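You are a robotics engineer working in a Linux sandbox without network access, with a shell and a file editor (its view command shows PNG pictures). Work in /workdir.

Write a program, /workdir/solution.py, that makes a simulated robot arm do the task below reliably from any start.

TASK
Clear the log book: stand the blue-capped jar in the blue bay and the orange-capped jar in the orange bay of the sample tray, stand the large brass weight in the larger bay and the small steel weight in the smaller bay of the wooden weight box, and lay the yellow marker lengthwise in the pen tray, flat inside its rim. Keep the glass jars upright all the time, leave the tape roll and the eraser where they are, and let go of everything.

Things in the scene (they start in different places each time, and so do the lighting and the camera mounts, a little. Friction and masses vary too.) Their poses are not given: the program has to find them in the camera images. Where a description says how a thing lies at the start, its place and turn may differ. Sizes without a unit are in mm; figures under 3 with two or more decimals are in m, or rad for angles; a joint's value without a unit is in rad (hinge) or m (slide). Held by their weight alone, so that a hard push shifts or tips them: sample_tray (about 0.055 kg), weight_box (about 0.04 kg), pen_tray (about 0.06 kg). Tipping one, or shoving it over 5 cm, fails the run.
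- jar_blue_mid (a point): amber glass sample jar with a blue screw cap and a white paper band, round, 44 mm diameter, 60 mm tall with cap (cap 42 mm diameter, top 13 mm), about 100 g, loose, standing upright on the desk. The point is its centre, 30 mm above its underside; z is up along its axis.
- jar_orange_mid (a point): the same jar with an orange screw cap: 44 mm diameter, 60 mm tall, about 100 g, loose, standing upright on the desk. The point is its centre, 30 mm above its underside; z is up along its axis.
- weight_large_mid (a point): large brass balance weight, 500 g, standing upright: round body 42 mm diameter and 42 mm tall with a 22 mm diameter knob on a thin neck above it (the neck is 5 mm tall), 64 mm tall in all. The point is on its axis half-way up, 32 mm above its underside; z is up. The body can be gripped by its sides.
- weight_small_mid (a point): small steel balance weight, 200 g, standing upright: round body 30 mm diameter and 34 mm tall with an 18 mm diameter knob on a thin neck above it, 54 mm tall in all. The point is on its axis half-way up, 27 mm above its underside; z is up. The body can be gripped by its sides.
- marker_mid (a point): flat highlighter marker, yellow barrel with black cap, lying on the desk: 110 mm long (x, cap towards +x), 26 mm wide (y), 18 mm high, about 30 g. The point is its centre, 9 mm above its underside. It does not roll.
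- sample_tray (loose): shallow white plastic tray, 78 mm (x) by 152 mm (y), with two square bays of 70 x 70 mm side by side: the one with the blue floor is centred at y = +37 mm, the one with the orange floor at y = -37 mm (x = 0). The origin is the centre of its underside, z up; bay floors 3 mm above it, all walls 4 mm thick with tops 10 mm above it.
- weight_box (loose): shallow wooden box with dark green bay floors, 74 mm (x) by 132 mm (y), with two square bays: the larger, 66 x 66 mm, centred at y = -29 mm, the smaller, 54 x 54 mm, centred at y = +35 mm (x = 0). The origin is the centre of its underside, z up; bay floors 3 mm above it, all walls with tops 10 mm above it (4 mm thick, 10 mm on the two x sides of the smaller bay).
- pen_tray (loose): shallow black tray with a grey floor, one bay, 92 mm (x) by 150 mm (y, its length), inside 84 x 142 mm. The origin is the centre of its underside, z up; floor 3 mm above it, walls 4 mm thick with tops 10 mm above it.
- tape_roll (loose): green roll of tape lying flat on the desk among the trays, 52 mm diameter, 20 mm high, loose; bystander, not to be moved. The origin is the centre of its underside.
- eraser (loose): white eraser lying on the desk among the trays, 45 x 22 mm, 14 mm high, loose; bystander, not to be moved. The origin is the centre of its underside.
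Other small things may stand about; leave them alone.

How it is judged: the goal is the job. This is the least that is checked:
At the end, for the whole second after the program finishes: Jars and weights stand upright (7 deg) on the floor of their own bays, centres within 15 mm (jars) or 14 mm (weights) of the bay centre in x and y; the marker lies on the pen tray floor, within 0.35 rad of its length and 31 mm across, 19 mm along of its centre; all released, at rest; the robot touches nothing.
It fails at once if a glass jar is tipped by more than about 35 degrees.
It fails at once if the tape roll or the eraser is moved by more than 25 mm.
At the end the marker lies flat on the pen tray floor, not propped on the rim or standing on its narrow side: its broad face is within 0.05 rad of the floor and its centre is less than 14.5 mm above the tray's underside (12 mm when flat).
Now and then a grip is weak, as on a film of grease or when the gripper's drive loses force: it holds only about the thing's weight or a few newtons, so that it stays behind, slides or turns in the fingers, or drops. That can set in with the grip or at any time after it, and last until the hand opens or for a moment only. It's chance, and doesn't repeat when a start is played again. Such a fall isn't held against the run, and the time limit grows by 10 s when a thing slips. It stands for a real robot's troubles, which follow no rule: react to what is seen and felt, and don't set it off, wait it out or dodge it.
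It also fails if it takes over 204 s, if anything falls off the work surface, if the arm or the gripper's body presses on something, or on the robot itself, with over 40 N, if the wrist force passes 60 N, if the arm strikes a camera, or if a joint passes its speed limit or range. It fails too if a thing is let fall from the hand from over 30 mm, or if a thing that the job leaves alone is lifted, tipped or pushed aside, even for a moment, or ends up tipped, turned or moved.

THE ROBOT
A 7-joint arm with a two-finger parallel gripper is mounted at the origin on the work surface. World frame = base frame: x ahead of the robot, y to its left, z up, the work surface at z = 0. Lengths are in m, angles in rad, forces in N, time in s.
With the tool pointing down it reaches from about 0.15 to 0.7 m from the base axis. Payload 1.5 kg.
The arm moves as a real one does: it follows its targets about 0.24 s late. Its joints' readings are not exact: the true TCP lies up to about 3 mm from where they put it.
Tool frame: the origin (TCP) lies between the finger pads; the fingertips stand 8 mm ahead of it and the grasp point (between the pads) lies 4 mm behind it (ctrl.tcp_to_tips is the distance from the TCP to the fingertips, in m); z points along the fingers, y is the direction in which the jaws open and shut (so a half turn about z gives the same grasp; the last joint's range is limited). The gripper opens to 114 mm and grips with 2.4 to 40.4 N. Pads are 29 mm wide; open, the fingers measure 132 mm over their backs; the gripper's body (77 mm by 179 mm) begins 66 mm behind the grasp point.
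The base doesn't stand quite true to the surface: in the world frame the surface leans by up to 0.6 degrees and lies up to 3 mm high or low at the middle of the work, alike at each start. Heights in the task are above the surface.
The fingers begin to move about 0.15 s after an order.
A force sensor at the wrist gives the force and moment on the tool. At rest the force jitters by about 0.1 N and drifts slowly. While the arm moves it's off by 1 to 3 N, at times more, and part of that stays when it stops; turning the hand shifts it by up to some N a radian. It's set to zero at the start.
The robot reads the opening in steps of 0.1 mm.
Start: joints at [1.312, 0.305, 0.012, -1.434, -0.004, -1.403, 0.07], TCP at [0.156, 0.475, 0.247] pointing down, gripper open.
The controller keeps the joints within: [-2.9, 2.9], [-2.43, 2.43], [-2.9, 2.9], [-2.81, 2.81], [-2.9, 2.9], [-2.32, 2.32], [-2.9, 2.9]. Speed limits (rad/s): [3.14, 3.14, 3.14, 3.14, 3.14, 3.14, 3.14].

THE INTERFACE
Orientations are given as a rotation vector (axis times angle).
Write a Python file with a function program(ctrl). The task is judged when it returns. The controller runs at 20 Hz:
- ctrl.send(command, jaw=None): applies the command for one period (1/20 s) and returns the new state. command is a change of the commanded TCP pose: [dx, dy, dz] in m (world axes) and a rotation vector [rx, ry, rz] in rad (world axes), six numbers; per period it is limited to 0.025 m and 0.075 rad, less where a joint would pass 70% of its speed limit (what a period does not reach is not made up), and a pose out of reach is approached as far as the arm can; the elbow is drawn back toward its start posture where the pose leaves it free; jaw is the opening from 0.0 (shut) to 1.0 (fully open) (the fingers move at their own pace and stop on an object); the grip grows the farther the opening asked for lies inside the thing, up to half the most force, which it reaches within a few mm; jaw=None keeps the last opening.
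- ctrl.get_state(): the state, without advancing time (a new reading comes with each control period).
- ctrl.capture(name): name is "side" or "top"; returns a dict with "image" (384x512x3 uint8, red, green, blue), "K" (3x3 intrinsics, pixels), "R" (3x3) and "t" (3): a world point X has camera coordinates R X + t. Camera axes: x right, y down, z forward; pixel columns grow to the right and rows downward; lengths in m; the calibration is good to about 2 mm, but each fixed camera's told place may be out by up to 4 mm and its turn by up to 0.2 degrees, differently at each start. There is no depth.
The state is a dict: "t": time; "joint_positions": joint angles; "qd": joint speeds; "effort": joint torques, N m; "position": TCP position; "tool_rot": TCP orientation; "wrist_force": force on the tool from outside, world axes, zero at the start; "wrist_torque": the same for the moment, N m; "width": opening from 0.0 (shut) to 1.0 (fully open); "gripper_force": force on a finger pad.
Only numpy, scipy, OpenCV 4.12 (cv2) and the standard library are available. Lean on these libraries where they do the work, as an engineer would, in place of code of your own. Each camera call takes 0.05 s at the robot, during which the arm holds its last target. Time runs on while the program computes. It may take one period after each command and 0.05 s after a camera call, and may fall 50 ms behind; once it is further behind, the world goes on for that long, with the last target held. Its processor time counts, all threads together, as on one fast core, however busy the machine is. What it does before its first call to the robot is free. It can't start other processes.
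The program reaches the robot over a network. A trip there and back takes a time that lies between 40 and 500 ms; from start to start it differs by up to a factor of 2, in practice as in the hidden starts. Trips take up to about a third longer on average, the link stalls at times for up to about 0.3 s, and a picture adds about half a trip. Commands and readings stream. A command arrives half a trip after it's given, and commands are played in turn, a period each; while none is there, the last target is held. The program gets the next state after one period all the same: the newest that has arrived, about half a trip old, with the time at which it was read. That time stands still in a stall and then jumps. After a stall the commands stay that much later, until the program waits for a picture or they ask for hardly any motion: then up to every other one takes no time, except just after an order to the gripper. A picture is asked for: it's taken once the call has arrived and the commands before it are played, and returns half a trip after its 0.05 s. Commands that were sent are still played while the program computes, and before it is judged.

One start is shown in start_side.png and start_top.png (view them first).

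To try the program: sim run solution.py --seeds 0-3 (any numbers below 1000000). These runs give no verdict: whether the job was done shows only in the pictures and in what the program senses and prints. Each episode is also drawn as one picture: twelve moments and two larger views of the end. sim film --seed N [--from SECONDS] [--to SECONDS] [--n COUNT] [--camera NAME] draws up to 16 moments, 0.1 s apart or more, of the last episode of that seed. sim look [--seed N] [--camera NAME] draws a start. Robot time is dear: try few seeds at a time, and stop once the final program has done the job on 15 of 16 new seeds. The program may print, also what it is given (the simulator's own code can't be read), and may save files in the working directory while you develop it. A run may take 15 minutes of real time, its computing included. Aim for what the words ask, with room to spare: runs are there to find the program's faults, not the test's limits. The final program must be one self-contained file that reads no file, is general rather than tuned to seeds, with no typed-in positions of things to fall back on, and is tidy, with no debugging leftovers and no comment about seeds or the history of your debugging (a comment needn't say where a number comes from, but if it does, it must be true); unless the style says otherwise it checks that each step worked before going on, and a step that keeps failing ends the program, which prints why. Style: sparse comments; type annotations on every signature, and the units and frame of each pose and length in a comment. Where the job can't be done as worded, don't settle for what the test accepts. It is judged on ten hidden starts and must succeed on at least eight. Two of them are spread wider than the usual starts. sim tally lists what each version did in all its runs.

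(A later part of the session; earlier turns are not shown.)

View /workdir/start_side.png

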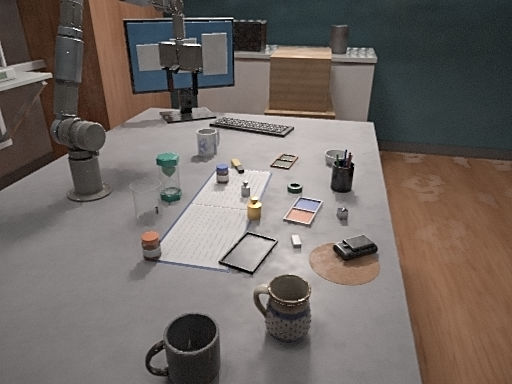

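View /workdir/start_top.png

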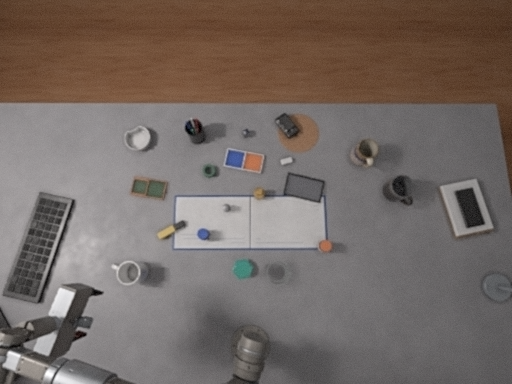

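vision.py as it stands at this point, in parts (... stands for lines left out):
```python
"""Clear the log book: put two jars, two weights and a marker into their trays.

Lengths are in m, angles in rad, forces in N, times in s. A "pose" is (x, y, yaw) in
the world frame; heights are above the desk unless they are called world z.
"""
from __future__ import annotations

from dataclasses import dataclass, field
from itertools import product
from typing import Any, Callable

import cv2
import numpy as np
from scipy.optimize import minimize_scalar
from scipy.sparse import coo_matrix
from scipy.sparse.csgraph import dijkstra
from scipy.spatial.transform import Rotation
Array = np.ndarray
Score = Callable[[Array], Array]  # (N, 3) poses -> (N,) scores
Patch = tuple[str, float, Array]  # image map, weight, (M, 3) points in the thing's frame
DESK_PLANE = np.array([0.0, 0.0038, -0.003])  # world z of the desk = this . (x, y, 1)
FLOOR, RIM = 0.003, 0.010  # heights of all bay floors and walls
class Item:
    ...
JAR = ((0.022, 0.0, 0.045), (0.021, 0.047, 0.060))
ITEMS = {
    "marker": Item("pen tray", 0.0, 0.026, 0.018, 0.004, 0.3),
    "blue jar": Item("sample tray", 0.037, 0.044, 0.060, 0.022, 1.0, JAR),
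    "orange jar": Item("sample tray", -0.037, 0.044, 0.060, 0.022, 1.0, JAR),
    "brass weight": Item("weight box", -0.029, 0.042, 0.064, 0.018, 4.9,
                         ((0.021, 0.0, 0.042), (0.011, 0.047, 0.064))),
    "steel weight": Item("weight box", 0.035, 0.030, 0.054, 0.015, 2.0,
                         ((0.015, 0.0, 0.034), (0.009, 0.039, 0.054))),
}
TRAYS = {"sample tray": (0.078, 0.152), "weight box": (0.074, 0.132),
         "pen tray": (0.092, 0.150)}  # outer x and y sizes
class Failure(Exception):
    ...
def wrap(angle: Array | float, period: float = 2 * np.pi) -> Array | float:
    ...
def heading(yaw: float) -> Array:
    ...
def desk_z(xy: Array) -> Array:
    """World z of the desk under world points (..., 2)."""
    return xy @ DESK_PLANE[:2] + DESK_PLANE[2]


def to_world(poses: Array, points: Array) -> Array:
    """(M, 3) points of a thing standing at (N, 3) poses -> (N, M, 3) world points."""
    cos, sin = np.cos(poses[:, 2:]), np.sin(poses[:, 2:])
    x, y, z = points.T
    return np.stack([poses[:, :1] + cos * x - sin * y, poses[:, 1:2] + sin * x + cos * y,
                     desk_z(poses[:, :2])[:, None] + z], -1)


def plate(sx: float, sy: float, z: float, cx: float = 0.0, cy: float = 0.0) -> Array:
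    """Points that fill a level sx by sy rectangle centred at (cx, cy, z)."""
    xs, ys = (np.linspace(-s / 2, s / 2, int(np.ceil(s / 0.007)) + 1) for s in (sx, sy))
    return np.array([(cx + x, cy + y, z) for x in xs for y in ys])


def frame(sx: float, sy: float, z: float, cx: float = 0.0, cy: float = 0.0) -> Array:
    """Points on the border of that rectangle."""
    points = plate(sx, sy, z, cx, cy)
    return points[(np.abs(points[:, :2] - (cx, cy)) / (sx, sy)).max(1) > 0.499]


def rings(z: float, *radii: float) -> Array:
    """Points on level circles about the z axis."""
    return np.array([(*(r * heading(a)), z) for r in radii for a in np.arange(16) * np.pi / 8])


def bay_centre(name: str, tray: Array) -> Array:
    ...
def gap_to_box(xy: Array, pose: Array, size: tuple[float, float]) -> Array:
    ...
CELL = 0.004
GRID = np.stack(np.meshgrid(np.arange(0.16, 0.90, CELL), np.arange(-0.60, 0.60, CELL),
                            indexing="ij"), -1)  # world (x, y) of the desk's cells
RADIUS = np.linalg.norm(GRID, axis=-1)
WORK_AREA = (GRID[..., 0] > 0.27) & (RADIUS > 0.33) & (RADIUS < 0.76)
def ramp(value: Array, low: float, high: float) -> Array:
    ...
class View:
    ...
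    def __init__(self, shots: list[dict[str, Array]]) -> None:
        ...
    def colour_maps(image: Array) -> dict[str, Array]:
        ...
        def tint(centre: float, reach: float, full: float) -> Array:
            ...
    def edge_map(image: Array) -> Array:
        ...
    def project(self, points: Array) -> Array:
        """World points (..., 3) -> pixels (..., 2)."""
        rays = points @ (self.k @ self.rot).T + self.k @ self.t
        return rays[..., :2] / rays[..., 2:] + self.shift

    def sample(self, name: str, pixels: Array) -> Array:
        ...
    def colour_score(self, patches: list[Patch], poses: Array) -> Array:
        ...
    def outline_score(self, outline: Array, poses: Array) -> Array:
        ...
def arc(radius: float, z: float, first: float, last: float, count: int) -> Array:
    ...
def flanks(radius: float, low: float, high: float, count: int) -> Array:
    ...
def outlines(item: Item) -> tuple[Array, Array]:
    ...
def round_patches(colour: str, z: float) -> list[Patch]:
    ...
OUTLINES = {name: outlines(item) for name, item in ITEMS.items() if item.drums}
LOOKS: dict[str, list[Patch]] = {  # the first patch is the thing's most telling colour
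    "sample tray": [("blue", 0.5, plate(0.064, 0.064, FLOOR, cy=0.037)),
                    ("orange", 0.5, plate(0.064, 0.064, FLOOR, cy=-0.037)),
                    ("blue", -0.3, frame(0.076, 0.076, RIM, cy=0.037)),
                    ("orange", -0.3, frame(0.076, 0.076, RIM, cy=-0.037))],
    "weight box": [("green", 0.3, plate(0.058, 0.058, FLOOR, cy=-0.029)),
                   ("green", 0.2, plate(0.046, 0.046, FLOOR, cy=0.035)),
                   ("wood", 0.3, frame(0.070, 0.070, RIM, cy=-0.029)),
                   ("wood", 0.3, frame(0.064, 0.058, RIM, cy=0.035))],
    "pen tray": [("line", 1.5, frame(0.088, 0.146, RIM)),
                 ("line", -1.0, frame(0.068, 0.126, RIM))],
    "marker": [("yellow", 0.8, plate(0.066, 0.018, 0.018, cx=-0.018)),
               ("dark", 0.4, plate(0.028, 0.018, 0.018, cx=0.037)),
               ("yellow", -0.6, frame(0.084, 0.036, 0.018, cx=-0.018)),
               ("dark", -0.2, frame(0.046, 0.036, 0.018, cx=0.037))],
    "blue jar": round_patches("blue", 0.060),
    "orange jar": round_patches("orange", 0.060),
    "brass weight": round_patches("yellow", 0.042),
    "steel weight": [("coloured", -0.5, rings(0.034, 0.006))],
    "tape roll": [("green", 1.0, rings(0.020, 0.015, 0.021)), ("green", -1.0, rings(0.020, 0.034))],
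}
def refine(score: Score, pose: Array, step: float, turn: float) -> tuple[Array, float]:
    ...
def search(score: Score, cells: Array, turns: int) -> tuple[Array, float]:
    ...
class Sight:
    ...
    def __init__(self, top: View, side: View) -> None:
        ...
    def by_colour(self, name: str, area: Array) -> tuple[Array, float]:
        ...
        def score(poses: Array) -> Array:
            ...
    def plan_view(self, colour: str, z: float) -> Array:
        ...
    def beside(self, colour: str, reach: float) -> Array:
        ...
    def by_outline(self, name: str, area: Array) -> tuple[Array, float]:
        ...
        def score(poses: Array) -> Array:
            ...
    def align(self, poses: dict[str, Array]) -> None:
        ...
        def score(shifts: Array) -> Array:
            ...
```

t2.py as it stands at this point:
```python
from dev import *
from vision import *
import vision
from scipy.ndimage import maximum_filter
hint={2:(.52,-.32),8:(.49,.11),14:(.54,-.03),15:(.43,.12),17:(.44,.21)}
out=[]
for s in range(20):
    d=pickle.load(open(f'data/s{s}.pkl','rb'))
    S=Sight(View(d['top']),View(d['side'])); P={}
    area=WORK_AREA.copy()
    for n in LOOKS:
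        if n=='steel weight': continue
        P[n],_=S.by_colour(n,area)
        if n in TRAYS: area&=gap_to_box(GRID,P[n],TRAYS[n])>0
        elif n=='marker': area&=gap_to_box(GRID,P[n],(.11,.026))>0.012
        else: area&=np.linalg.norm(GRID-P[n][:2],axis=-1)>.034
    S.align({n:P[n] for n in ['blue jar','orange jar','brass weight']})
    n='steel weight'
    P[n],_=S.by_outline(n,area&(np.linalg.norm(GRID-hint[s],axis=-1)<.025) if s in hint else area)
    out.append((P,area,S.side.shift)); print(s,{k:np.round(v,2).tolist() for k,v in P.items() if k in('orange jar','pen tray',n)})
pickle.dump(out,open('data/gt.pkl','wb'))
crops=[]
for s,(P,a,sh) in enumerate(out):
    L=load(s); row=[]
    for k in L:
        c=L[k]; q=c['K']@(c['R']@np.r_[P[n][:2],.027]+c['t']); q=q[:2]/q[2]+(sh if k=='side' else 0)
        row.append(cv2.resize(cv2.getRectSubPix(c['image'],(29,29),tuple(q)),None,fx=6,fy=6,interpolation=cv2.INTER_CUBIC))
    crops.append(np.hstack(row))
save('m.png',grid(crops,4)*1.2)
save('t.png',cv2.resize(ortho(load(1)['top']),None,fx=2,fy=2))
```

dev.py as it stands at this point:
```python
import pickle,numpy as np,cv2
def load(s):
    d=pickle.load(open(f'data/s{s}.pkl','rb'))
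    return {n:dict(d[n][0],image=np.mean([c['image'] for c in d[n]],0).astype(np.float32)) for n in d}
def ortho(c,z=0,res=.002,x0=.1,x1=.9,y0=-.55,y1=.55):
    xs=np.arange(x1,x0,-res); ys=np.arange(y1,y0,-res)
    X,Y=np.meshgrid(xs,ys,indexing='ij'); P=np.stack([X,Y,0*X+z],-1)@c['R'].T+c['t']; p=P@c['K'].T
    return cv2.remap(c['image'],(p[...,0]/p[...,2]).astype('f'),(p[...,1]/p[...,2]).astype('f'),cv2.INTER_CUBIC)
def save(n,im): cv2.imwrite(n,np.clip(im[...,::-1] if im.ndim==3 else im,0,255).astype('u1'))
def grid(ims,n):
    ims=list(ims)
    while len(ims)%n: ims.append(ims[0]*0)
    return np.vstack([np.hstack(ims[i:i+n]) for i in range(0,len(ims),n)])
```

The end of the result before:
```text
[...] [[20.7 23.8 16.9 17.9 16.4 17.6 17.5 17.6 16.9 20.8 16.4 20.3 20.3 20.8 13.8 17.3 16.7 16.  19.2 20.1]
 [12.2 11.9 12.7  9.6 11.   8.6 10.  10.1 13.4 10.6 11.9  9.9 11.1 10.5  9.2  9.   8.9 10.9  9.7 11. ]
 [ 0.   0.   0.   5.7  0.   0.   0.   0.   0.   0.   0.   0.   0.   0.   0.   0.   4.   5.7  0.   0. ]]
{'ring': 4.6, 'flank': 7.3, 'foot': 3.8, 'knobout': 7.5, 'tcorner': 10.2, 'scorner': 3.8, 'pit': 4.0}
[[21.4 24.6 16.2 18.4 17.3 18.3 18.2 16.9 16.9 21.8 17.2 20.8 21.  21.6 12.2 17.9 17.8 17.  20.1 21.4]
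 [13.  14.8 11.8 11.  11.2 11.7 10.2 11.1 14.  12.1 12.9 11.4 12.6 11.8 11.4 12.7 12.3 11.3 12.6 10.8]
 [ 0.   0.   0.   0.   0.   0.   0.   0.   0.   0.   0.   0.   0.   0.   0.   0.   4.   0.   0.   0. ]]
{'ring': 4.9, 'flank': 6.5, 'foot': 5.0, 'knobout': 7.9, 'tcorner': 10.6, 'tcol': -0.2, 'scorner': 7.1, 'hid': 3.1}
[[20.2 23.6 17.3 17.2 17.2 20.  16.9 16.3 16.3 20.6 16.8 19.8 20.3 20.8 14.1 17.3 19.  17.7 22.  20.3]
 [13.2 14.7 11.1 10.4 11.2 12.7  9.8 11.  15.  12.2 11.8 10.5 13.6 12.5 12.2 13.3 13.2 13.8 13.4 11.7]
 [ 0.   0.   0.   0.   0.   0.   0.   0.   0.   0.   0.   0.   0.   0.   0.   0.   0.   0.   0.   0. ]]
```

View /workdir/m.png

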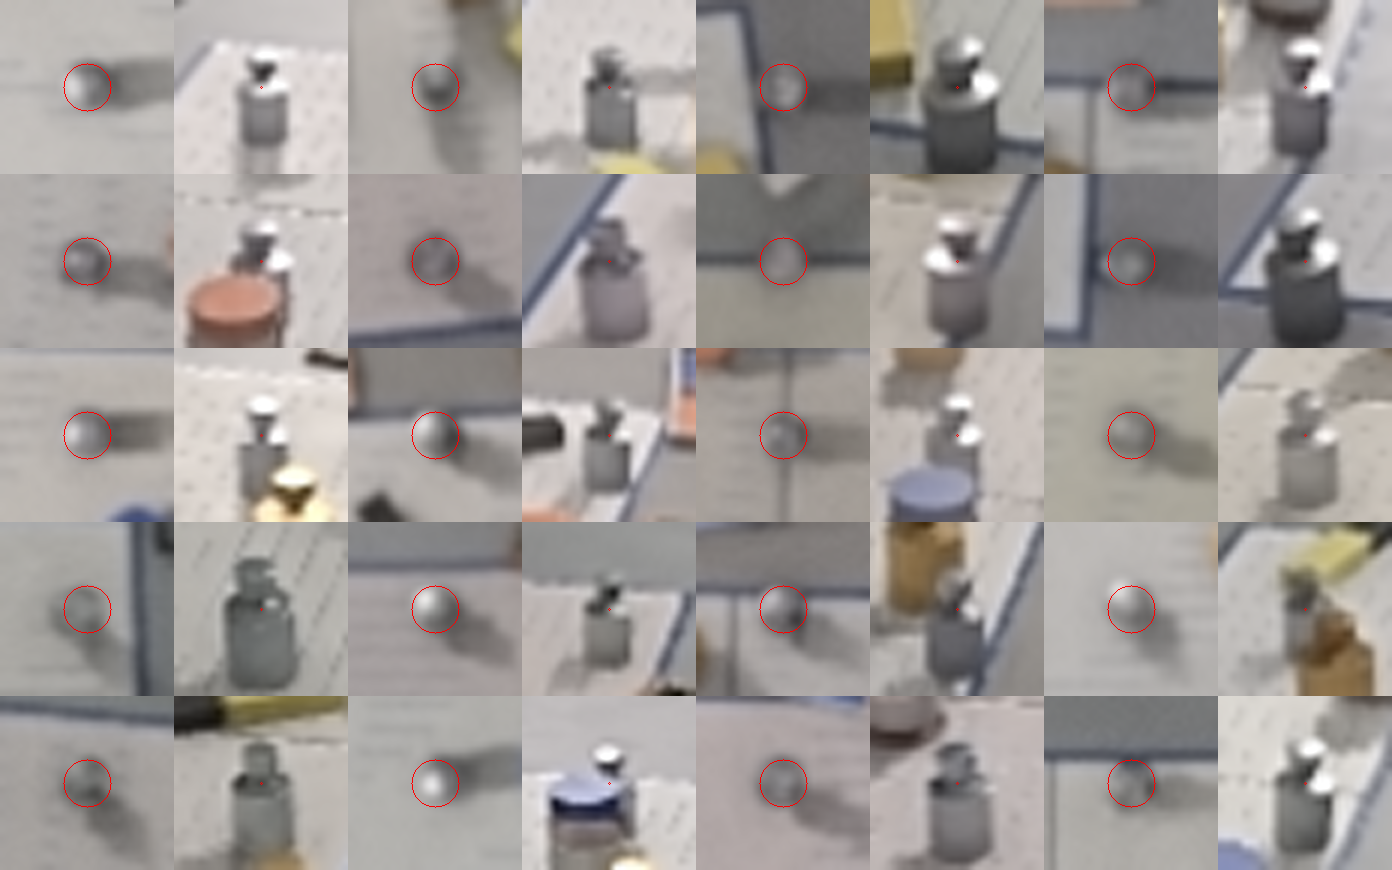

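```bash
cd /workdir; cat > solution.py <<'E'
"""Clear the log book: put two jars, two weights and a marker into their trays.

The arm looks, moves one thing, and looks again, until all are seen in their bays.
Things are carried low and over bare desk, so that one that slips lands on its foot.

Units: m, rad, N, s. A "pose" is (x, y, yaw) in the world frame. A "height" is measured
from the desk; "world z" from the robot's base. The hand's yaw is that of its x axis,
which runs along the pads, square to the jaws' travel.
"""
from __future__ import annotations

from dataclasses import dataclass
from itertools import product
from typing import Any, Callable, Iterator, NamedTuple

import cv2
import numpy as np
from scipy.ndimage import distance_transform_edt, map_coordinates, uniform_filter1d
from scipy.sparse import coo_matrix
from scipy.sparse.csgraph import dijkstra
from scipy.spatial.transform import Rotation

Array = np.ndarray
Score = Callable[[Array], Array]  # (N, 3) poses -> (N,) scores


@dataclass(frozen=True)
class Item:
    """A thing to put away; m in its own frame, heights above its underside."""
    tray: str
    bay_y: float  # centre of its bay on the tray's y axis
    width: float  # across the gripped sides
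    height: float
    tips: float  # height of the fingertips in the grip
    drums: tuple[tuple[float, float, float], ...] = ()  # round parts: radius, bottom, top


JAR = ((0.022, 0.0, 0.045), (0.021, 0.047, 0.060))
ITEMS = {
    "marker": Item("pen tray", 0.0, 0.026, 0.018, 0.005),
    "blue jar": Item("sample tray", 0.037, 0.044, 0.060, 0.026, JAR),
    "orange jar": Item("sample tray", -0.037, 0.044, 0.060, 0.026, JAR),
    "brass weight": Item("weight box", -0.029, 0.042, 0.064, 0.021,
                         ((0.021, 0.0, 0.042), (0.011, 0.047, 0.064))),
    "steel weight": Item("weight box", 0.035, 0.030, 0.054, 0.016,
                         ((0.015, 0.0, 0.034), (0.009, 0.039, 0.054))),
}
TRAYS = ("sample tray", "weight box", "pen tray")
BYSTANDERS = ("tape roll", "eraser")
SIZES = {  # m, along the thing's own x, y and z
    "sample tray": (0.078, 0.152, 0.010), "weight box": (0.074, 0.132, 0.010),
    "pen tray": (0.092, 0.150, 0.010), "marker": (0.110, 0.026, 0.018),
    "eraser": (0.045, 0.022, 0.014), "tape roll": (0.052, 0.052, 0.020),
    **{name: (item.width, item.width, item.height) for name, item in ITEMS.items() if item.drums},
}
FLOOR, RIM = 0.003, 0.010  # m, heights of the bays' floors and walls
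DESK_PLANE = np.array([0.0, 0.0038, -0.003])  # world z of the desk = this . (x, y, 1), m

PERIOD = 0.05  # s
STROKE = 0.114  # m, the jaws' full opening
FINGER = (0.029, 0.009)  # m, along the hand's x and y
TRAVEL_HEIGHT = 0.19  # m, fingertips above the desk: over all the clutter
PARK_RADIUS, PARK_BEARING = 0.46, 1.2  # m, rad about the base: out of both cameras' way
WRIST_RANGE = 2.3  # rad, hand yaw allowed either side of the arm's bearing
MAX_TRIES = 5  # per item

CELL = 0.004  # m
GRID = np.stack(np.meshgrid(np.arange(0.16, 0.92, CELL), np.arange(-0.62, 0.62, CELL),
                            indexing="ij"), -1)  # world (x, y) of the desk's cells, m
RADIUS = np.linalg.norm(GRID, axis=-1)
WORK_AREA = (GRID[..., 0] > 0.27) & (RADIUS > 0.33) & (RADIUS < 0.77)


class Failure(Exception):
    """The job cannot go on."""


class Setback(Exception):
    """This try at an item went wrong; another may work."""


# ---------------------------------------------------------------- geometry

def wrap(angle: Array | float, period: float = 2 * np.pi) -> Array | float:
    return (angle + period / 2) % period - period / 2


def ramp(value: Array, zero: float, one: float) -> Array:
    return np.clip((value - zero) / (one - zero), 0, 1).astype(np.float32)


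def heading(yaw: float) -> Array:
    return np.array([np.cos(yaw), np.sin(yaw)])


def bearing(xy: Array) -> Array:
    return np.arctan2(xy[..., 1], xy[..., 0])


def desk_z(xy: Array) -> Array:
    """World z of the desk under world points (..., 2)."""
    return xy @ DESK_PLANE[:2] + DESK_PLANE[2]


def to_world(poses: Array, points: Array) -> Array:
    """(M, 3) points of a thing standing at (N, 3) poses -> (N, M, 3) world points."""
    cos, sin = np.cos(poses[:, 2:]), np.sin(poses[:, 2:])
    x, y, z = points.T
    return np.stack([poses[:, :1] + cos * x - sin * y, poses[:, 1:2] + sin * x + cos * y,
                     desk_z(poses[:, :2])[:, None] + z], -1)


def to_local(xy: Array, pose: Array) -> Array:
    """World points (..., 2) in the frame of a thing at that pose."""
    return (xy - pose[:2]) @ np.stack([heading(pose[2]), heading(pose[2] + np.pi / 2)], 1)


def is_round(name: str) -> bool:
    return SIZES[name][0] == SIZES[name][1]


def gap(xy: Array, name: str, pose: Array) -> Array:
    """Signed distance of world points (..., 2) from the footprint of a thing at that pose."""
    local, half = to_local(xy, pose), np.array(SIZES[name][:2]) / 2
    if is_round(name):
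        return np.linalg.norm(local, axis=-1) - half[0]
    out = np.abs(local) - half
    return np.linalg.norm(np.maximum(out, 0), axis=-1) + np.minimum(out.max(-1), 0)


def least_gap(xy: Array, things: dict[str, Array]) -> Array:
    return np.min([np.ones(xy.shape[:-1]), *(gap(xy, *thing) for thing in things.items())], 0)


def bay_pose(name: str, things: dict[str, Array]) -> Array:
    """Pose of the centre of an item's bay, with its tray's yaw."""
    tray = things[ITEMS[name].tray]
    return np.r_[tray[:2] + ITEMS[name].bay_y * heading(tray[2] + np.pi / 2), tray[2]]


def plate(sx: float, sy: float, z: float, cx: float = 0.0, cy: float = 0.0) -> Array:
    """Points that fill a level sx by sy rectangle centred at (cx, cy, z)."""
    xs, ys = (np.linspace(-s / 2, s / 2, int(np.ceil(s / 0.008)) + 1) for s in (sx, sy))
    return np.array([(cx + x, cy + y, z) for x in xs for y in ys])


def frame(sx: float, sy: float, z: float, cx: float = 0.0, cy: float = 0.0) -> Array:
    """Points on the border of that rectangle."""
    points = plate(sx, sy, z, cx, cy)
    return points[(np.abs(points[:, :2] - (cx, cy)) / (sx, sy)).max(1) > 0.499]


def rings(z: float, *radii: float) -> Array:
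    """Points on level circles about the z axis."""
    return np.array([(*(r * heading(a)), z) for r in radii for a in np.arange(16) * np.pi / 8])


def board(half_width: float, low: float, high: float, x: float = 0.0) -> Array:
    """Points on an upright rectangle that faces +x."""
    return np.array([(x, y, z) for y in (-half_width, 0.0, half_width)
                     for z in np.linspace(low, high, 3)])


def arc(radius: float, z: float, middle: float, reach: float, count: int) -> Array:
    """An outline (2, count, 3) on a level circle: points, and points a little further on."""
    angles = np.linspace(middle - reach, middle + reach, count)
    return np.array([[(*(radius * heading(a + step)), z) for a in angles] for step in (0.0, 0.01)])


def circle(radius: float, z: float) -> Array:
    return arc(radius, z, 0.0, np.pi * 23 / 24, 24)


def flanks(radius: float, low: float, high: float, count: int) -> Array:
    """An outline on the two upright sides of a drum seen from +x."""
    return np.array([[(0.0, y, z + step) for y in (-radius, radius)
                      for z in np.linspace(low, high, count)] for step in (0.0, 0.001)])


def box_sides(sx: float, sy: float, z: float) -> Array:
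    """An outline on the four sides of a level rectangle."""
    return np.array([[point for sign in (-0.5, 0.5) for a in np.linspace(-0.42, 0.42, 8) + step
                      for point in ((sign * sx, a * sy, z), (a * sx, sign * sy, z))]
                     for step in (0.0, 0.01)])


# ---------------------------------------------------------------- what things look like

class Cue(NamedTuple):
    """Evidence for a thing: the mean of an image map over points in the thing's frame.

    The map "edges" takes an outline. A round thing's x axis points to the side camera.
    """
    camera: str
    map: str
    weight: float
    points: Array


def disc_cues(colour: str, height: float) -> list[Cue]:
    return [Cue("top", colour, 1.0, rings(height, 0.008, 0.017)),
            Cue("top", colour, -1.0, rings(height, 0.027))]


def profile_cues(name: str) -> list[Cue]:
    """A round item's outline from the side."""
    (body, _, shoulder), (head, neck, top) = ITEMS[name].drums
    crown = [flanks(head, neck + 0.003, top - 0.003, 3), arc(head, top, np.pi, 0.9, 4)]
    return [Cue("side", "edges", 0.2, flanks(body, 0.004, shoulder - 0.004, 6)),
            Cue("side", "edges", 0.12, arc(body, 0.0, 0.0, 1.0, 6)),
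            Cue("side", "edges", 0.24, np.concatenate(crown, 1))]


def jar_in_bay_cues(colour: str) -> list[Cue]:
    """The cap has the floor's colour, so the jar has to be told by its shape."""
    return [Cue("top", colour, 0.25, rings(0.060, 0.008, 0.016)),
            Cue("top", "edges", 0.5, circle(0.021, 0.060)),
            Cue("side", colour, 0.2, board(0.012, 0.050, 0.058, 0.018)),
            Cue("side", colour, -0.2, board(0.012, 0.014, 0.026, 0.020)),
            *profile_cues(f"{colour} jar")]


CUES = {  # a thing is only searched for where the map of its first cue responds
    "sample tray": [Cue("top", "blue", 0.5, plate(0.064, 0.064, FLOOR, cy=0.037)),
                    Cue("top", "orange", 0.5, plate(0.064, 0.064, FLOOR, cy=-0.037)),
                    Cue("top", "blue", -0.3, frame(0.076, 0.076, RIM, cy=0.037)),
                    Cue("top", "orange", -0.3, frame(0.076, 0.076, RIM, cy=-0.037))],
    "weight box": [Cue("top", "green", 0.4, plate(0.058, 0.058, FLOOR, cy=-0.029)),
                   Cue("top", "green", 0.3, plate(0.046, 0.046, FLOOR, cy=0.035)),
                   Cue("top", "wood", 0.4, frame(0.070, 0.070, RIM, cy=-0.029)),
                   Cue("top", "wood", 0.4, frame(0.064, 0.058, RIM, cy=0.035))],
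    "pen tray": [Cue("top", "line", 0.8, frame(0.088, 0.146, RIM)),
                 Cue("top", "edges", 0.6, box_sides(0.095, 0.153, RIM)),
                 Cue("top", "busy", -0.6, frame(0.060, 0.120, RIM))],
    "marker": [Cue("top", "yellow", 0.8, plate(0.066, 0.018, 0.018, cx=-0.018)),
               Cue("top", "dark", 0.4, plate(0.028, 0.018, 0.018, cx=0.037)),
               Cue("top", "yellow", -0.6, frame(0.084, 0.036, 0.018, cx=-0.018)),
               Cue("top", "dark", -0.2, frame(0.046, 0.036, 0.018, cx=0.037))],
    "blue jar": disc_cues("blue", 0.060),
    "orange jar": disc_cues("orange", 0.060),
    "brass weight": disc_cues("yellow", 0.042),
    "tape roll": [Cue("top", "green", 1.0, rings(0.020, 0.015, 0.021)),
                  Cue("top", "green", -1.0, rings(0.020, 0.034))],
    "eraser": [Cue("top", "white", 1.0, plate(0.038, 0.015, 0.014)),
               Cue("top", "white", -1.0, frame(0.057, 0.034, 0.014))],
    "steel weight": [Cue("top", "corner", 0.36, rings(0.036, 0.005, 0.011)),
                     Cue("top", "edges", 0.18, circle(0.015, 0.034)),
                     Cue("side", "corner", 0.12, board(0.008, 0.034, 0.054)),
                     Cue("side", "pit", 0.16, board(0.004, 0.038, 0.046)),
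                     Cue("side", "column", 0.16, board(0.009, 0.002, 0.020)),
                     Cue("side", "busy", -0.15, board(0.005, 0.004, 0.018)),
                     Cue("side", "hidden", 0.1, board(0.012, 0.004, 0.050)),
                     *profile_cues("steel weight")],
}
CUES_IN_TRAY = {
    "marker": CUES["marker"],
    "blue jar": jar_in_bay_cues("blue"),
    "orange jar": jar_in_bay_cues("orange"),
    "brass weight": [*disc_cues("yellow", 0.042), *profile_cues("brass weight")],
    "steel weight": [Cue("top", "white", 0.4, rings(0.036, 0.005, 0.011)),
                     Cue("top", "coloured", -0.4, rings(0.036, 0.005, 0.011)),
                     Cue("top", "edges", 0.4, circle(0.015, 0.034)),
                     Cue("side", "corner", 0.12, board(0.008, 0.034, 0.054)),
                     Cue("side", "pit", 0.16, board(0.004, 0.038, 0.046)),
                     *profile_cues("steel weight")],
}
MIN_SCORE = {"weight box": 0.15, "steel weight": 0.45}
USUAL_MIN_SCORE = 0.3


# ---------------------------------------------------------------- vision

class View:
    """A camera's averaged pictures, turned into maps of colour and of local shape."""

    def __init__(self, shots: list[dict[str, Array]]) -> None:
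        self.k, self.rot, self.t = (shots[0][key] for key in ("K", "R", "t"))
        self.centre = -self.rot.T @ self.t  # world, m
        self.shift = np.zeros(2)  # pixels, added to every projection
        image = np.mean([shot["image"] for shot in shots], 0).astype(np.float32)
        self.maps = {"raw": image}
        image = image / np.median(self.plan("raw", 0.0)[WORK_AREA], 0)
        self.maps = {**self.colour_maps(image), **self.shape_maps(image)}

    @staticmethod
    def colour_maps(image: Array) -> dict[str, Array]:
        grey = image.mean(2)
        red, green, blue = np.moveaxis(image, 2, 0) / (grey + 0.02)
        hue, chroma = np.arctan2(green - blue, red - green), np.hypot(green - blue, red - green)

        def tint(centre: float, reach: float, full: float) -> Array:
            return ramp(np.abs(wrap(hue - centre)), reach, reach / 2) * ramp(chroma, 0.06, full)

        return {"blue": tint(-1.75, 0.7, 0.6), "orange": tint(0.42, 0.45, 0.6),
                "yellow": tint(1.22, 0.7, 0.5), "green": tint(2.4, 0.9, 0.25),
                "wood": tint(0.7, 0.8, 0.3), "coloured": ramp(chroma, 0.08, 0.3),
                "dark": ramp(grey, 1.0, 0.4)}

    @staticmethod
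    def shape_maps(image: Array) -> dict[str, Array]:
        grey = image.mean(2)

        def darker_than_around(rows: int, columns: int) -> Array:
            kernel = np.ones((rows, columns), np.uint8)
            return 1 - grey / (cv2.morphologyEx(grey, cv2.MORPH_CLOSE, kernel) + 1e-3)

        gx, gy = (cv2.Scharr(image, cv2.CV_32F, dx, 1 - dx, scale=1 / 32) for dx in (1, 0))
        doubled = np.dstack([(gx * gx - gy * gy).mean(2), (2 * gx * gy).mean(2)])
        contrast = np.sqrt(np.linalg.norm(doubled, axis=2)) + 1e-6
        corner = np.sqrt(np.maximum(cv2.cornerMinEigenVal(grey, 3, ksize=3), 0))
        bright = cv2.morphologyEx(grey, cv2.MORPH_TOPHAT, np.ones((15, 15), np.uint8))
        pit = darker_than_around(5, 5)
        return {"edges": doubled / (contrast * (contrast + 0.06))[..., None],  # twice the angle
                "busy": contrast / (contrast + 0.06), "corner": corner / (corner + 0.08),
                "pit": ramp(pit, 0.05, 0.4), "line": ramp(pit, 0.05, 0.6),
                "column": ramp(darker_than_around(3, 19), 0.05, 0.3),
                "white": ramp(bright, 0.1, 0.5), "hidden": np.zeros_like(grey)}

    def project(self, points: Array) -> Array:
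        """World points (..., 3) -> pixels (..., 2)."""
        rays = points @ (self.k @ self.rot).T + self.k @ self.t
        return rays[..., :2] / rays[..., 2:] + self.shift

    def sample(self, name: str, pixels: Array) -> Array:
        return cv2.remap(self.maps[name], pixels.astype(np.float32), None, cv2.INTER_LINEAR)

    def plan(self, name: str, height: float) -> Array:
        """A map laid out on GRID, for things at that height."""
        return self.sample(name, self.project(np.dstack([GRID, desk_z(GRID) + height])))

    def evidence(self, cue: Cue, poses: Array) -> Array:
        if cue.map != "edges":
            return self.sample(cue.map, self.project(to_world(poses, cue.points))).mean(1)
        start, end = (self.project(to_world(poses, points)) for points in cue.points)
        du, dv = np.moveaxis(end - start, -1, 0)
        edges = self.sample("edges", start)
        across = edges[..., 0] * (dv * dv - du * du) - edges[..., 1] * 2 * du * dv
        return (across / (du * du + dv * dv)).mean(1)

    def hide(self, name: str, pose: Array) -> None:
        """Blank out a round item, so that it is not taken for part of another."""
        for radius, low, high in ITEMS[name].drums:
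            rims = np.r_[rings(low, radius + 0.003), rings(high, radius + 0.003)]
            hull = cv2.convexHull(self.project(to_world(pose[None], rims)).round().astype(np.int32))
            cv2.fillConvexPoly(self.maps["hidden"], hull, 1.0)
        for key in ("edges", "busy", "corner", "pit", "column"):
            self.maps[key][self.maps["hidden"] > 0] = 0


def refine(score: Score, start: Array, steps: tuple[float, float, float]) -> tuple[Array, float]:
    """Climb to the best score nearby on ever finer grids; a step of 0 holds that value."""
    offsets = np.array(list(product(*(np.arange(-2, 3) * s if s else (0.0,) for s in steps))))
    best = start
    for level in (1, 1, 2, 4, 8):
        trials = best + offsets / level
        scores = score(trials)
        best = trials[scores.argmax()]
    return best, float(scores.max())


class Sight:
    """One look at the desk through both cameras; poses are as the top camera has them."""

    def __init__(self, top: View, side: View) -> None:
        self.top, self.side = top, side

    def score(self, name: str, cues: list[Cue], poses: Array) -> Array:
        if is_round(name):
            poses = np.c_[poses[:, :2], bearing(self.side.centre[:2] - poses[:, :2])]
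        return sum(cue.weight * getattr(self, cue.camera).evidence(cue, poses) for cue in cues)

    def fit(self, name: str, cues: list[Cue], pose: Array) -> tuple[Array, float]:
        steps = (0.002, 0.002, 0.0 if is_round(name) else 0.05)
        return refine(lambda poses: self.score(name, cues, poses), pose, steps)

    def search(self, name: str, cues: list[Cue], area: Array) -> tuple[Array, float]:
        """The best pose within a mask on GRID, and its score."""
        reach = np.ones((2 * round(np.abs(cues[0].points[:, :2]).max(1).min() / CELL) + 3,) * 2)
        area = area & (cv2.dilate(self.top.plan(cues[0].map, 0.02), reach.astype(np.uint8)) > 0.25)
        stride = 2 if name in TRAYS else 1
        cells = GRID[::stride, ::stride][area[::stride, ::stride]]
        if not len(cells):
            return np.zeros(3), -np.inf
        span = np.pi if name in ("pen tray", "eraser") else 2 * np.pi
        starts = []
        for yaw in [0.0] if is_round(name) else np.arange(0, span, 0.13 if name in TRAYS else 0.3):
            poses = np.c_[cells, np.full(len(cells), yaw)]
            scores = self.score(name, cues, poses)
            starts += [(scores[i], poses[i]) for i in np.argsort(-scores)[:4]]
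        starts.sort(key=lambda start: -start[0])
        return max((self.fit(name, cues, pose) for _, pose in starts[:4]), key=lambda fit: fit[1])

    def align_side(self, things: dict[str, Array]) -> None:
        """Shift the side view so that it agrees with the top view on these round items."""
        cues = {name: profile_cues(name) for name in things}

        def agreement(shifts: Array) -> Array:
            scores = []
            for shift in shifts:
                self.side.shift = shift[:2]
                scores.append(sum(self.score(name, cues[name], pose[None])[0]
                                  for name, pose in things.items()))
            return np.array(scores)

        shifts = np.array(list(product(range(-5, 6), range(-4, 5), (0,))), float)
        self.side.shift = refine(agreement, shifts[agreement(shifts).argmax()], (0.5, 0.5, 0))[0][:2]


class Desk:
    """What is known of the desk, kept up to date by looking."""

    def __init__(self) -> None:
        self.things: dict[str, Array] = {}  # poses as the top camera has them
        self.side_shift: Array | None = None  # pixels
        self.offset = np.zeros(2)  # m, world: the arm's (x, y) less the top camera's
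        self.offset_cov = np.eye(2) * 0.004 ** 2  # m^2
        self.tall_gap = np.ones(WORK_AREA.shape)  # m, from each cell to what may be tall

    def update(self, sight: Sight) -> None:
        first = self.side_shift is None
        if not first:
            sight.side.shift = self.side_shift
        for name in TRAYS:
            self.find_tray(sight, name)
        for name in ITEMS:
            if name == "steel weight":
                others = {n: self.things[n] for n in ITEMS if is_round(n) and n != name}
                if first:
                    self.calibrate(sight, others)
                    self.survey(sight)
                for other in others.items():
                    sight.side.hide(*other)
            self.find_item(sight, name)

    def free_area(self, name: str, margin: float) -> Array:
        """Cells of the work area that lie clear of the other fixed things."""
        fixed = {n: pose for n, pose in self.things.items() if n != name and n not in ITEMS}
        return WORK_AREA & (least_gap(GRID, fixed) > margin)

    def find_tray(self, sight: Sight, name: str) -> None:
        known = self.things.get(name)
        if known is None:
            pose, score = sight.search(name, CUES[name], self.free_area(name, 0.03))
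        else:
            pose, score = sight.fit(name, CUES[name], sight.fit(name, CUES[name], known)[0])
            moved = np.linalg.norm(pose[:2] - known[:2]) + 0.04 * abs(pose[2] - known[2])
            if moved < 0.005:  # the first fit, of the empty tray, is the better one
                return
        if score < MIN_SCORE.get(name, USUAL_MIN_SCORE):
            raise Failure(f"the {name} cannot be seen")
        self.things[name] = pose

    def find_item(self, sight: Sight, name: str) -> None:
        tray, needed = ITEMS[name].tray, MIN_SCORE.get(name, USUAL_MIN_SCORE)
        tray_gap = gap(GRID, tray, self.things[tray])
        earlier = {n: self.things[n] for n in list(ITEMS)[:list(ITEMS).index(name)]}
        earlier.update({n: self.things[n] for n in BYSTANDERS if n in self.things})
        clear = WORK_AREA & (least_gap(GRID, earlier) > ITEMS[name].width / 2 - 0.004)
        pose, score = sight.search(name, CUES[name], clear & (tray_gap > 0.008))
        if name in self.things:
            inside = sight.search(name, CUES_IN_TRAY[name], clear & (tray_gap <= 0.008))
            print("   ", name, np.round(pose, 3), round(score, 2), np.round(inside[0], 3), round(inside[1], 2))
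            pose, score = max((pose, score), inside, key=lambda fit: fit[1])
        if score < needed:
            raise Failure(f"the {name} cannot be seen; it may have fallen over")
        self.things[name] = pose

    def calibrate(self, sight: Sight, round_items: dict[str, Array]) -> None:
        """Start the offset half-way between the two cameras' opinions."""
        sight.align_side(round_items)
        side = sight.side
        self.side_shift = side.shift
        depth = np.mean([side.rot[2, :2] @ pose[:2] for pose in round_items.values()]) + side.t[2]
        self.offset = 0.5 * side.shift[0] * depth / side.k[0, 0] * side.rot[0, :2]

    def survey(self, sight: Sight) -> None:
        """Find the bystanders, and the clutter that the gripper's body must keep off."""
        for name in BYSTANDERS:
            area = WORK_AREA & (least_gap(GRID, self.things) > 0.015)
            pose, score = sight.search(name, CUES[name], area)
            print("   ", name, np.round(pose, 3), round(score, 2))
            if score > (0.7 if name == "eraser" else USUAL_MIN_SCORE):
                self.things[name] = pose
        dark = (sight.top.plan("dark", 0.0) > 0.6) & (least_gap(GRID, self.things) > 0.02)
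        dark = cv2.morphologyEx(dark.astype(np.uint8), cv2.MORPH_OPEN, np.ones((6, 6), np.uint8))
        near_base = GRID[..., 0] < 0.31  # clear glass is not seen, so this strip counts as taken
        self.tall_gap = distance_transform_edt(~(near_base | (dark > 0) & (RADIUS > 0.7))) * CELL

    def learn_offset(self, name: str, pick: Array, place: Array) -> None:
        """Kalman update from where an item moved between two hand poses is now seen.

        The jaws centre an item, but an error along the pads is carried with it.
        """
        miss = place[:2] - self.things[name][:2]
        if np.linalg.norm(miss) > 0.018:
            return
        model = np.eye(2) - np.outer(heading(place[2]), heading(pick[2]))
        spread = model @ self.offset_cov @ model.T + np.eye(2) * 0.003 ** 2
        gain = self.offset_cov @ model.T @ np.linalg.inv(spread)
        self.offset = self.offset + gain @ miss
        self.offset_cov = (np.eye(2) - gain @ model) @ self.offset_cov

    def bay_error(self, name: str) -> Array:
        """An item's (x, y) in its bay's frame."""
        return to_local(self.things[name][:2], bay_pose(name, self.things))

    def is_home(self, name: str) -> bool:
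        across, along = np.abs(self.bay_error(name))
        if is_round(name):
            return max(across, along) < 0.009
        skew = abs(wrap(self.things[name][2] - self.things["pen tray"][2] - np.pi / 2, np.pi))
        return skew < 0.25 and across + 0.055 * np.sin(skew) < 0.025 and along < 0.011

    def others(self, name: str, above: float) -> dict[str, Array]:
        """The other things that are taller than the given height."""
        return {n: pose for n, pose in self.things.items() if n != name and SIZES[n][2] > above}

    def gap_to_tall(self, xy: Array) -> Array:
        cells = np.moveaxis((xy - GRID[0, 0]) / CELL, -1, 0)
        return map_coordinates(self.tall_gap, cells, order=1, mode="nearest")


# ---------------------------------------------------------------- planning

BODY = np.r_[frame(0.077, 0.179, 0.0), frame(0.04, 0.04, 0.0, cx=-0.06)]  # with its bracket
RELEASE_PLAY = 0.007  # m, each finger's travel on letting go


class Move(NamedTuple):
    """One item's move; hand poses and route are as the top camera has them."""
    pick: Array
    place: Array
    opening: float  # m, of the jaws on the way down
    route: Array  # (N, 2) world points
    lift: float  # m, height of the item's underside on the way


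def crowding(desk: Desk, name: str, hands: Array, opening: float) -> Array:
    """Cost of (N, 3) hand poses at an item's gripping height: 0 with room to spare."""
    fingers = np.concatenate([frame(*FINGER, 0.0, cy=side * (opening + FINGER[1]) / 2)
                              for side in (-1, 1)])
    in_the_way = desk.others(name, ITEMS[name].tips - 0.004)
    finger_gap = least_gap(to_world(hands, fingers)[..., :2], in_the_way).min(1)
    body_gap = desk.gap_to_tall(to_world(hands, BODY)[..., :2])
    off_range = np.abs(hands[:, 2] - bearing(hands[:, :2])) > WRIST_RANGE
    return (6 * ramp(finger_gap, 0.025, -0.005) ** 3 + 2 * ramp(body_gap.min(1), 0.035, 0.0) ** 2
            + 10 * (body_gap < CELL).mean(1) + 1e3 * off_range)


def choose_hands(desk: Desk, name: str) -> tuple[Array, Array, float]:
    """Hand poses to pick and to place an item, and the opening to come down with."""
    item, pose, bay = ITEMS[name], desk.things[name], bay_pose(name, desk.things)
    if is_round(name):
        yaws = np.arange(-np.pi, np.pi, np.pi / 12)
        picks, places = (np.array([(*at[:2], yaw) for yaw in yaws]) for at in (pose, bay))
        place_cost = np.zeros(len(places))
    else:
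        turns = np.arange(-2, 3) * np.pi
        picks = np.array([(*pose[:2], wrap(pose[2], np.pi) + turn) for turn in turns])
        shifts, turns = np.array(list(product((-0.006, 0.0, 0.006), turns))).T
        places = np.c_[bay[:2] + np.outer(shifts, heading(bay[2])),
                       wrap(bay[2] + np.pi / 2, np.pi) + turns]
        place_cost = 30 * np.abs(shifts)
    place_cost += crowding(desk, name, places, item.width + 2 * RELEASE_PLAY)
    plays = np.array([0.020, 0.015, 0.011, 0.008])  # m, between each pad and the item
    pick_cost = np.array([crowding(desk, name, picks, item.width + 2 * play)
                          + 2.5 * ((plays[0] - play) / np.ptp(plays)) ** 2 for play in plays])
    if name == "steel weight":  # its y is seen less surely, so let the jaws centre that
        pick_cost += 0.6 * np.sin(picks[:, 2]) ** 2
    turning = 0.2 * np.abs(picks[:, 2:] - places[:, 2])
    twist = 0.05 * np.abs(picks[:, 2:] - bearing(pose[:2]))
    total = pick_cost[..., None] + place_cost + turning + twist
    play, pick, place = np.unravel_index(total.argmin(), total.shape)
    return picks[pick], places[place], item.width + 2 * plays[play]


def cheapest_route(cells: Array, cost: Array, start: Array, goal: Array) -> Array:
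    """World points (N, 2) from start to goal over a grid of cells with a cost per m."""
    index = np.arange(cost.size).reshape(cost.shape)
    links = [(index[1:], index[:-1]), (index[:, 1:], index[:, :-1]),
             (index[1:, 1:], index[:-1, :-1]), (index[1:, :-1], index[:-1, 1:])]
    a, b = (np.concatenate([link[end].ravel() for link in links]) for end in (0, 1))
    points, cost = cells.reshape(-1, 2), cost.ravel()
    weights = np.linalg.norm(points[a] - points[b], axis=1) * (cost[a] + cost[b])
    node, last = (int(np.linalg.norm(points - xy, axis=1).argmin()) for xy in (start, goal))
    _, onward = dijkstra(coo_matrix((weights, (a, b)), (cost.size,) * 2), directed=False,
                         indices=last, return_predecessors=True)
    route = []
    while node != last:
        node = onward[node]
        route.append(points[node])
    return np.array([start, *route[:-1], goal])


def plan_move(desk: Desk, name: str) -> Move:
    item = ITEMS[name]
    pick, place, opening = choose_hands(desk, name)
    sweep = max(np.hypot(item.width / 2 + FINGER[1], FINGER[0] / 2), SIZES[name][0] / 2 + 0.002)
    standing = desk.others(name, 0.03)
    cells = GRID[::2, ::2]
    cost = (1 + 60 * ramp(least_gap(cells, standing) - sweep, 0.035, 0.0) ** 2
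            + 6 * ramp(least_gap(cells, desk.others(name, 0.0)) - SIZES[name][0] / 2, 0.02, 0.0)
            + 30 * ramp(desk.gap_to_tall(cells), 0.13, 0.09) + 30 * ramp(RADIUS[::2, ::2], 0.7, 0.76))
    route = cheapest_route(cells, cost, pick[:2], place[:2])
    lift = max(item.height - item.tips + 0.007, 0.032)  # the fingers pass over it if it drops
    if least_gap(route, standing).min() < sweep + 0.006:
        lift = max(SIZES[other][2] for other in standing) + 0.014
    return Move(pick, place, opening, route, lift)


# ---------------------------------------------------------------- the arm

class Arm:
    """Hand motions with the tool pointing down; a target is the TCP's world (x, y, z, yaw)."""

    def __init__(self, ctrl: Any) -> None:
        self.ctrl = ctrl
        self.state = ctrl.get_state()
        self.jaw = STROKE  # m, the opening asked for
        self.target = np.zeros(4)
        self.wait(0.9)
        self.target = self.measured()

    def measured(self) -> Array:
        x_axis = Rotation.from_rotvec(self.state["tool_rot"]).apply((1, 0, 0))
        yaw = self.target[3] + wrap(bearing(x_axis) - self.target[3])
        return np.r_[self.state["position"], yaw]

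    def opening(self) -> float:
        return self.state["width"] * STROKE

    def above(self, pose: Array, tips: float) -> Array:
        """The target that puts the fingertips at a height over a pose."""
        return np.r_[pose[:2], desk_z(pose[:2]) + tips + self.ctrl.tcp_to_tips, pose[2]]

    def step(self, target: Array) -> None:
        change = target - self.target
        self.state = self.ctrl.send(np.r_[change[:3], 0.0, 0.0, change[3]], self.jaw / STROKE)
        self.target = target

    def wait(self, seconds: float) -> Array:
        """Hold still, and return the mean wrist force meanwhile."""
        forces = []
        for _ in range(round(seconds / PERIOD)):
            self.step(self.target)
            forces.append(self.state["wrist_force"])
        return np.mean(forces, 0)

    def path(self, targets: list[Array] | Array, speed: float) -> Iterator[Array]:
        """One target per period through the given ones, with ends and corners eased."""
        points = np.vstack([self.target, *targets])
        legs = np.diff(points, axis=0)
        seconds = np.maximum(np.linalg.norm(legs[:, :3], axis=1) / speed, np.abs(legs[:, 3]) / 1.1)
        times = np.r_[0.0, np.cumsum(seconds + 1e-6)]
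        ticks = np.arange(-0.2, times[-1] + 0.3, PERIOD)
        line = np.stack([np.interp(ticks, times, column) for column in points.T], 1)
        return iter(uniform_filter1d(line, 9, axis=0, mode="nearest"))

    def move(self, targets: list[Array], speed: float) -> None:
        for target in self.path(targets, speed):
            self.step(target)

    def settle(self) -> None:
        """Wait for the arm to reach its target, making up any motion that was cut short."""
        goal = self.target
        for _ in range(3):
            for _ in range(30):
                error = np.abs(self.measured() - goal)
                if error[:3].max() < 0.002 and error[3] < 0.02:
                    return
                self.step(goal)
            self.target = self.measured()
            self.move([goal], 0.1)
        raise Setback(f"the arm does not reach {goal.round(3)}")

    def set_jaws(self, opening: float) -> None:
        """Open the jaws and wait until they are there."""
        self.jaw = min(opening, STROKE)
        for _ in range(60):
            if abs(self.opening() - self.jaw) < 0.002:
                return
            self.step(self.target)
        raise Failure("the jaws do not open")

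    def close_jaws(self, opening: float) -> None:
        """Close the jaws until they stand still, on something or at that opening."""
        self.jaw, start = opening, self.opening()
        history = [start] * 4
        for _ in range(60):
            self.step(self.target)
            history.append(self.opening())
            stopped = self.state["gripper_force"] > 1.0 or history[-1] < opening + 0.001
            if stopped and np.ptp(history[-5:]) < 0.0003:
                return

    def lower(self, z: float) -> bool:
        """Feel the way down to a world z; stop on contact and say whether there was any.

        The target never runs far ahead of the last reading, which bounds the force
        however late the readings are.
        """
        resting = self.wait(0.2)[2]
        for _ in range(240):
            now = self.measured()[2]
            if self.state["wrist_force"][2] - resting > 4.0:
                self.step(np.r_[self.target[:2], now, self.target[3]])
                self.wait(0.2)
                return True
            if now < z + 0.0008:
                break
            lowest = max(z, now - 0.007, self.target[2] - 0.0008)
            self.step(np.r_[self.target[:2], min(lowest, self.target[2]), self.target[3]])
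        return False

    def park(self) -> None:
        """Rise straight up, then swing out of the cameras' view."""
        x, y, _, yaw = self.target
        self.move([self.above(np.array([x, y, yaw]), 0.085)], 0.12)
        side = np.copysign(PARK_BEARING, y)
        aside = np.r_[PARK_RADIUS * heading(side), np.clip(yaw, side - 1.8, side + 1.8)]
        self.move([self.above(np.array([x, y, yaw]), TRAVEL_HEIGHT),
                   self.above(aside, TRAVEL_HEIGHT + 0.03)], 0.35)
        self.settle()

    def look(self) -> Sight:
        top, side = ([self.ctrl.capture(name) for _ in range(2)] for name in ("top", "side"))
        return Sight(View(top), View(side))


# ---------------------------------------------------------------- the job

SQUEEZE = 0.008  # m, how far inside an item the jaws are asked to close


def grasp(arm: Arm, name: str, pick: Array, opening: float, base: float) -> float:
    """Grip an item that stands at height base, and return the width it is held at."""
    item = ITEMS[name]
    arm.jaw = opening
    arm.move([arm.above(pick, TRAVEL_HEIGHT), arm.above(pick, 0.085)], 0.35)
    arm.settle()
    arm.set_jaws(opening)
    resting = arm.wait(0.1)
    for target in arm.path([arm.above(pick, max(base + item.tips, 0.013))], 0.05):
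        arm.step(target)
        if np.linalg.norm(arm.state["wrist_force"] - resting) > 7.0:
            raise Setback("the fingers met something on the way down")
    arm.settle()
    goal = arm.above(pick, base + item.tips)
    if goal[2] < arm.target[2] - 0.001 and arm.lower(goal[2]):
        arm.move([arm.target + (0, 0, 0.003, 0)], 0.03)
    arm.close_jaws(item.width - SQUEEZE)
    width, force = arm.opening(), arm.state["gripper_force"]
    if abs(width - item.width) > 0.004 or force < 8.0:
        arm.set_jaws(opening)
        raise Setback(f"poor grip, {width * 1000:.0f} mm wide with {force:.0f} N")
    return width


def carry(arm: Arm, width: float, targets: list[Array], speed: float) -> bool:
    """Follow the targets while the grip lasts, and say whether it did."""
    def holds() -> bool:
        return abs(arm.opening() - width) < 0.0012 and arm.state["gripper_force"] > 6.0

    for target in arm.path(targets, speed):
        arm.step(target)
        if not holds():
            return False
    arm.settle()
    return holds()


def set_down(arm: Arm, name: str, z: float) -> bool:
    """Lower the hand until the item stands, at about world z, and let go of it."""
    touched = arm.opening() > arm.jaw + 0.001 and arm.lower(z - 0.005)
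    print(f"    touched {touched} {(arm.measured()[2] - z) * 1000:.1f} w {arm.opening()*1000:.1f}")
    arm.set_jaws(ITEMS[name].width + 2 * RELEASE_PLAY)
    return touched


def put_away(arm: Arm, desk: Desk, name: str, move: Move) -> None:
    item, offset = ITEMS[name], np.r_[desk.offset, 0.0]
    in_tray = least_gap(move.pick[:2], {tray: desk.things[tray] for tray in TRAYS}) < 0
    base = FLOOR if in_tray else 0.0
    width = grasp(arm, name, move.pick + offset, move.opening, base)
    tips = arm.measured()[2] - arm.above(move.pick + offset, base)[2]  # above its underside
    share = np.linspace(0, 1, len(move.route))
    poses = np.c_[move.route, move.pick[2] + share * (move.place[2] - move.pick[2])] + offset
    targets = [arm.above(pose, move.lift + tips) for pose in poses]
    if not (carry(arm, width, targets[:1], 0.06) and carry(arm, width, targets[1:], 0.13)):
        arm.wait(0.5)
        set_down(arm, name, arm.above(arm.target[[0, 1, 3]], tips)[2])
        raise Setback("it slipped")
    if not set_down(arm, name, arm.above(poses[-1], FLOOR + tips)[2]):
        raise Setback("it was not felt to touch the bay's floor")


def next_item(desk: Desk) -> str | None:
    """An item that is not yet home, by preference one whose bay is free."""
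    def blocked(name: str) -> bool:
        others = {n: desk.things[n] for n in ITEMS if n != name}
        return bool(least_gap(bay_pose(name, desk.things)[:2], others) < SIZES[name][0] / 2 + 0.004)

    return min((name for name in ITEMS if not desk.is_home(name)), key=blocked, default=None)


def clear_desk(arm: Arm) -> None:
    desk = Desk()
    desk.update(arm.look())
    tries = dict.fromkeys(ITEMS, 0)
    while (name := next_item(desk)) is not None:
        if tries[name] == MAX_TRIES:
            raise Failure(f"the {name} is not in its bay after {MAX_TRIES} tries")
        tries[name] += 1
        move = plan_move(desk, name)
        print("   ", move.pick.round(3), move.place.round(3), move.opening, move.lift, desk.offset.round(4))
        try:
            put_away(arm, desk, name, move)
            placed = True
        except Setback as setback:
            print(f"{arm.state['t']:.0f} s, {name}: {setback}")
            placed = False
        arm.park()
        desk.update(arm.look())
        if placed:
            desk.learn_offset(name, move.pick, move.place)
            x, y = desk.bay_error(name) * 1000
            print(f"{arm.state['t']:.0f} s, {name}: set down, seen ({x:.0f}, {y:.0f}) mm off centre")


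def program(ctrl: Any) -> None:
    try:
        clear_desk(Arm(ctrl))
        print("Done: all five things are seen in their bays.")
    except (Failure, Setback) as failure:
        print(f"Stopped: {failure}.")
E
cat > t5.py <<'E'
from dev import *
from solution import *
import solution,time,sys,io,contextlib
def draw(S,desk,img,cam='top',k=4):
    v=getattr(S,cam); im=cv2.resize(img.astype('f'),None,fx=k,fy=k,interpolation=cv2.INTER_CUBIC)
    def pts(W,c):
        for u in v.project(W): cv2.circle(im,tuple(np.round(u*k+(k-1)/2).astype(int)),1,c,-1)
    for n,p in desk.things.items():
        sx,sy,sz=SIZES[n]
        P=(rings(ITEMS[n].drums[0][2] if 'weight' in n else sz,sx/2) if is_round(n) else frame(sx,sy,sz))
        pts(to_world(p[None],P)[0],(255,0,0))
    return im,pts
if __name__=='__main__':
  ims=[]
  for s in map(int,sys.argv[1:]):
    d=pickle.load(open(f'data/s{s}.pkl','rb')); t0=time.process_time()
    S=Sight(View(d['top'][:2]),View(d['side'][:2])); D=Desk(); sc={}
    o=S.search
    def srch(n,c,a):
        r=o(n,c,a); sc[n]=round(r[1],2)
        if n in('steel weight','pen tray'): sc[n+'2']=round(o(n,c,a&(np.linalg.norm(GRID-r[0][:2],axis=-1)>.03))[1],2)
        return r
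    S.search=srch
    with contextlib.redirect_stdout(io.StringIO()): D.update(S)
    t1=time.process_time()-t0
    im,pts=draw(S,D,d['top'][0]['image'],k=3)
    e=GRID[(D.tall_gap>0)&(D.tall_gap<.005)]; pts(np.c_[e,0*e[:,0]],(255,0,255)); ms=[]
    for n in ITEMS:
        m=plan_move(D,n); pts(np.c_[m.route,0*m.route[:,0]],(0,255,255)); D.things[n]=m.place; ms.append((round(m.lift*1000),round(m.opening*1000),round(m.pick[2],1),round(m.place[2],1)))
    if s==int(sys.argv[1]): print(list(sc))
    print(s,*sc.values(),round(t1,1),str(ms).replace('np.float64',''))
    ims.append(cv2.getRectSubPix(im,(840,480),tuple(S.top.project(np.array([.56,0,0]))*3)))
  for i in range(0,len(ims),8): save(f'v{i//8}.png',grid(ims[i:i+8],2))
E
OMP_NUM_THREADS=1 python3 t5.py $(seq 0 19)
```

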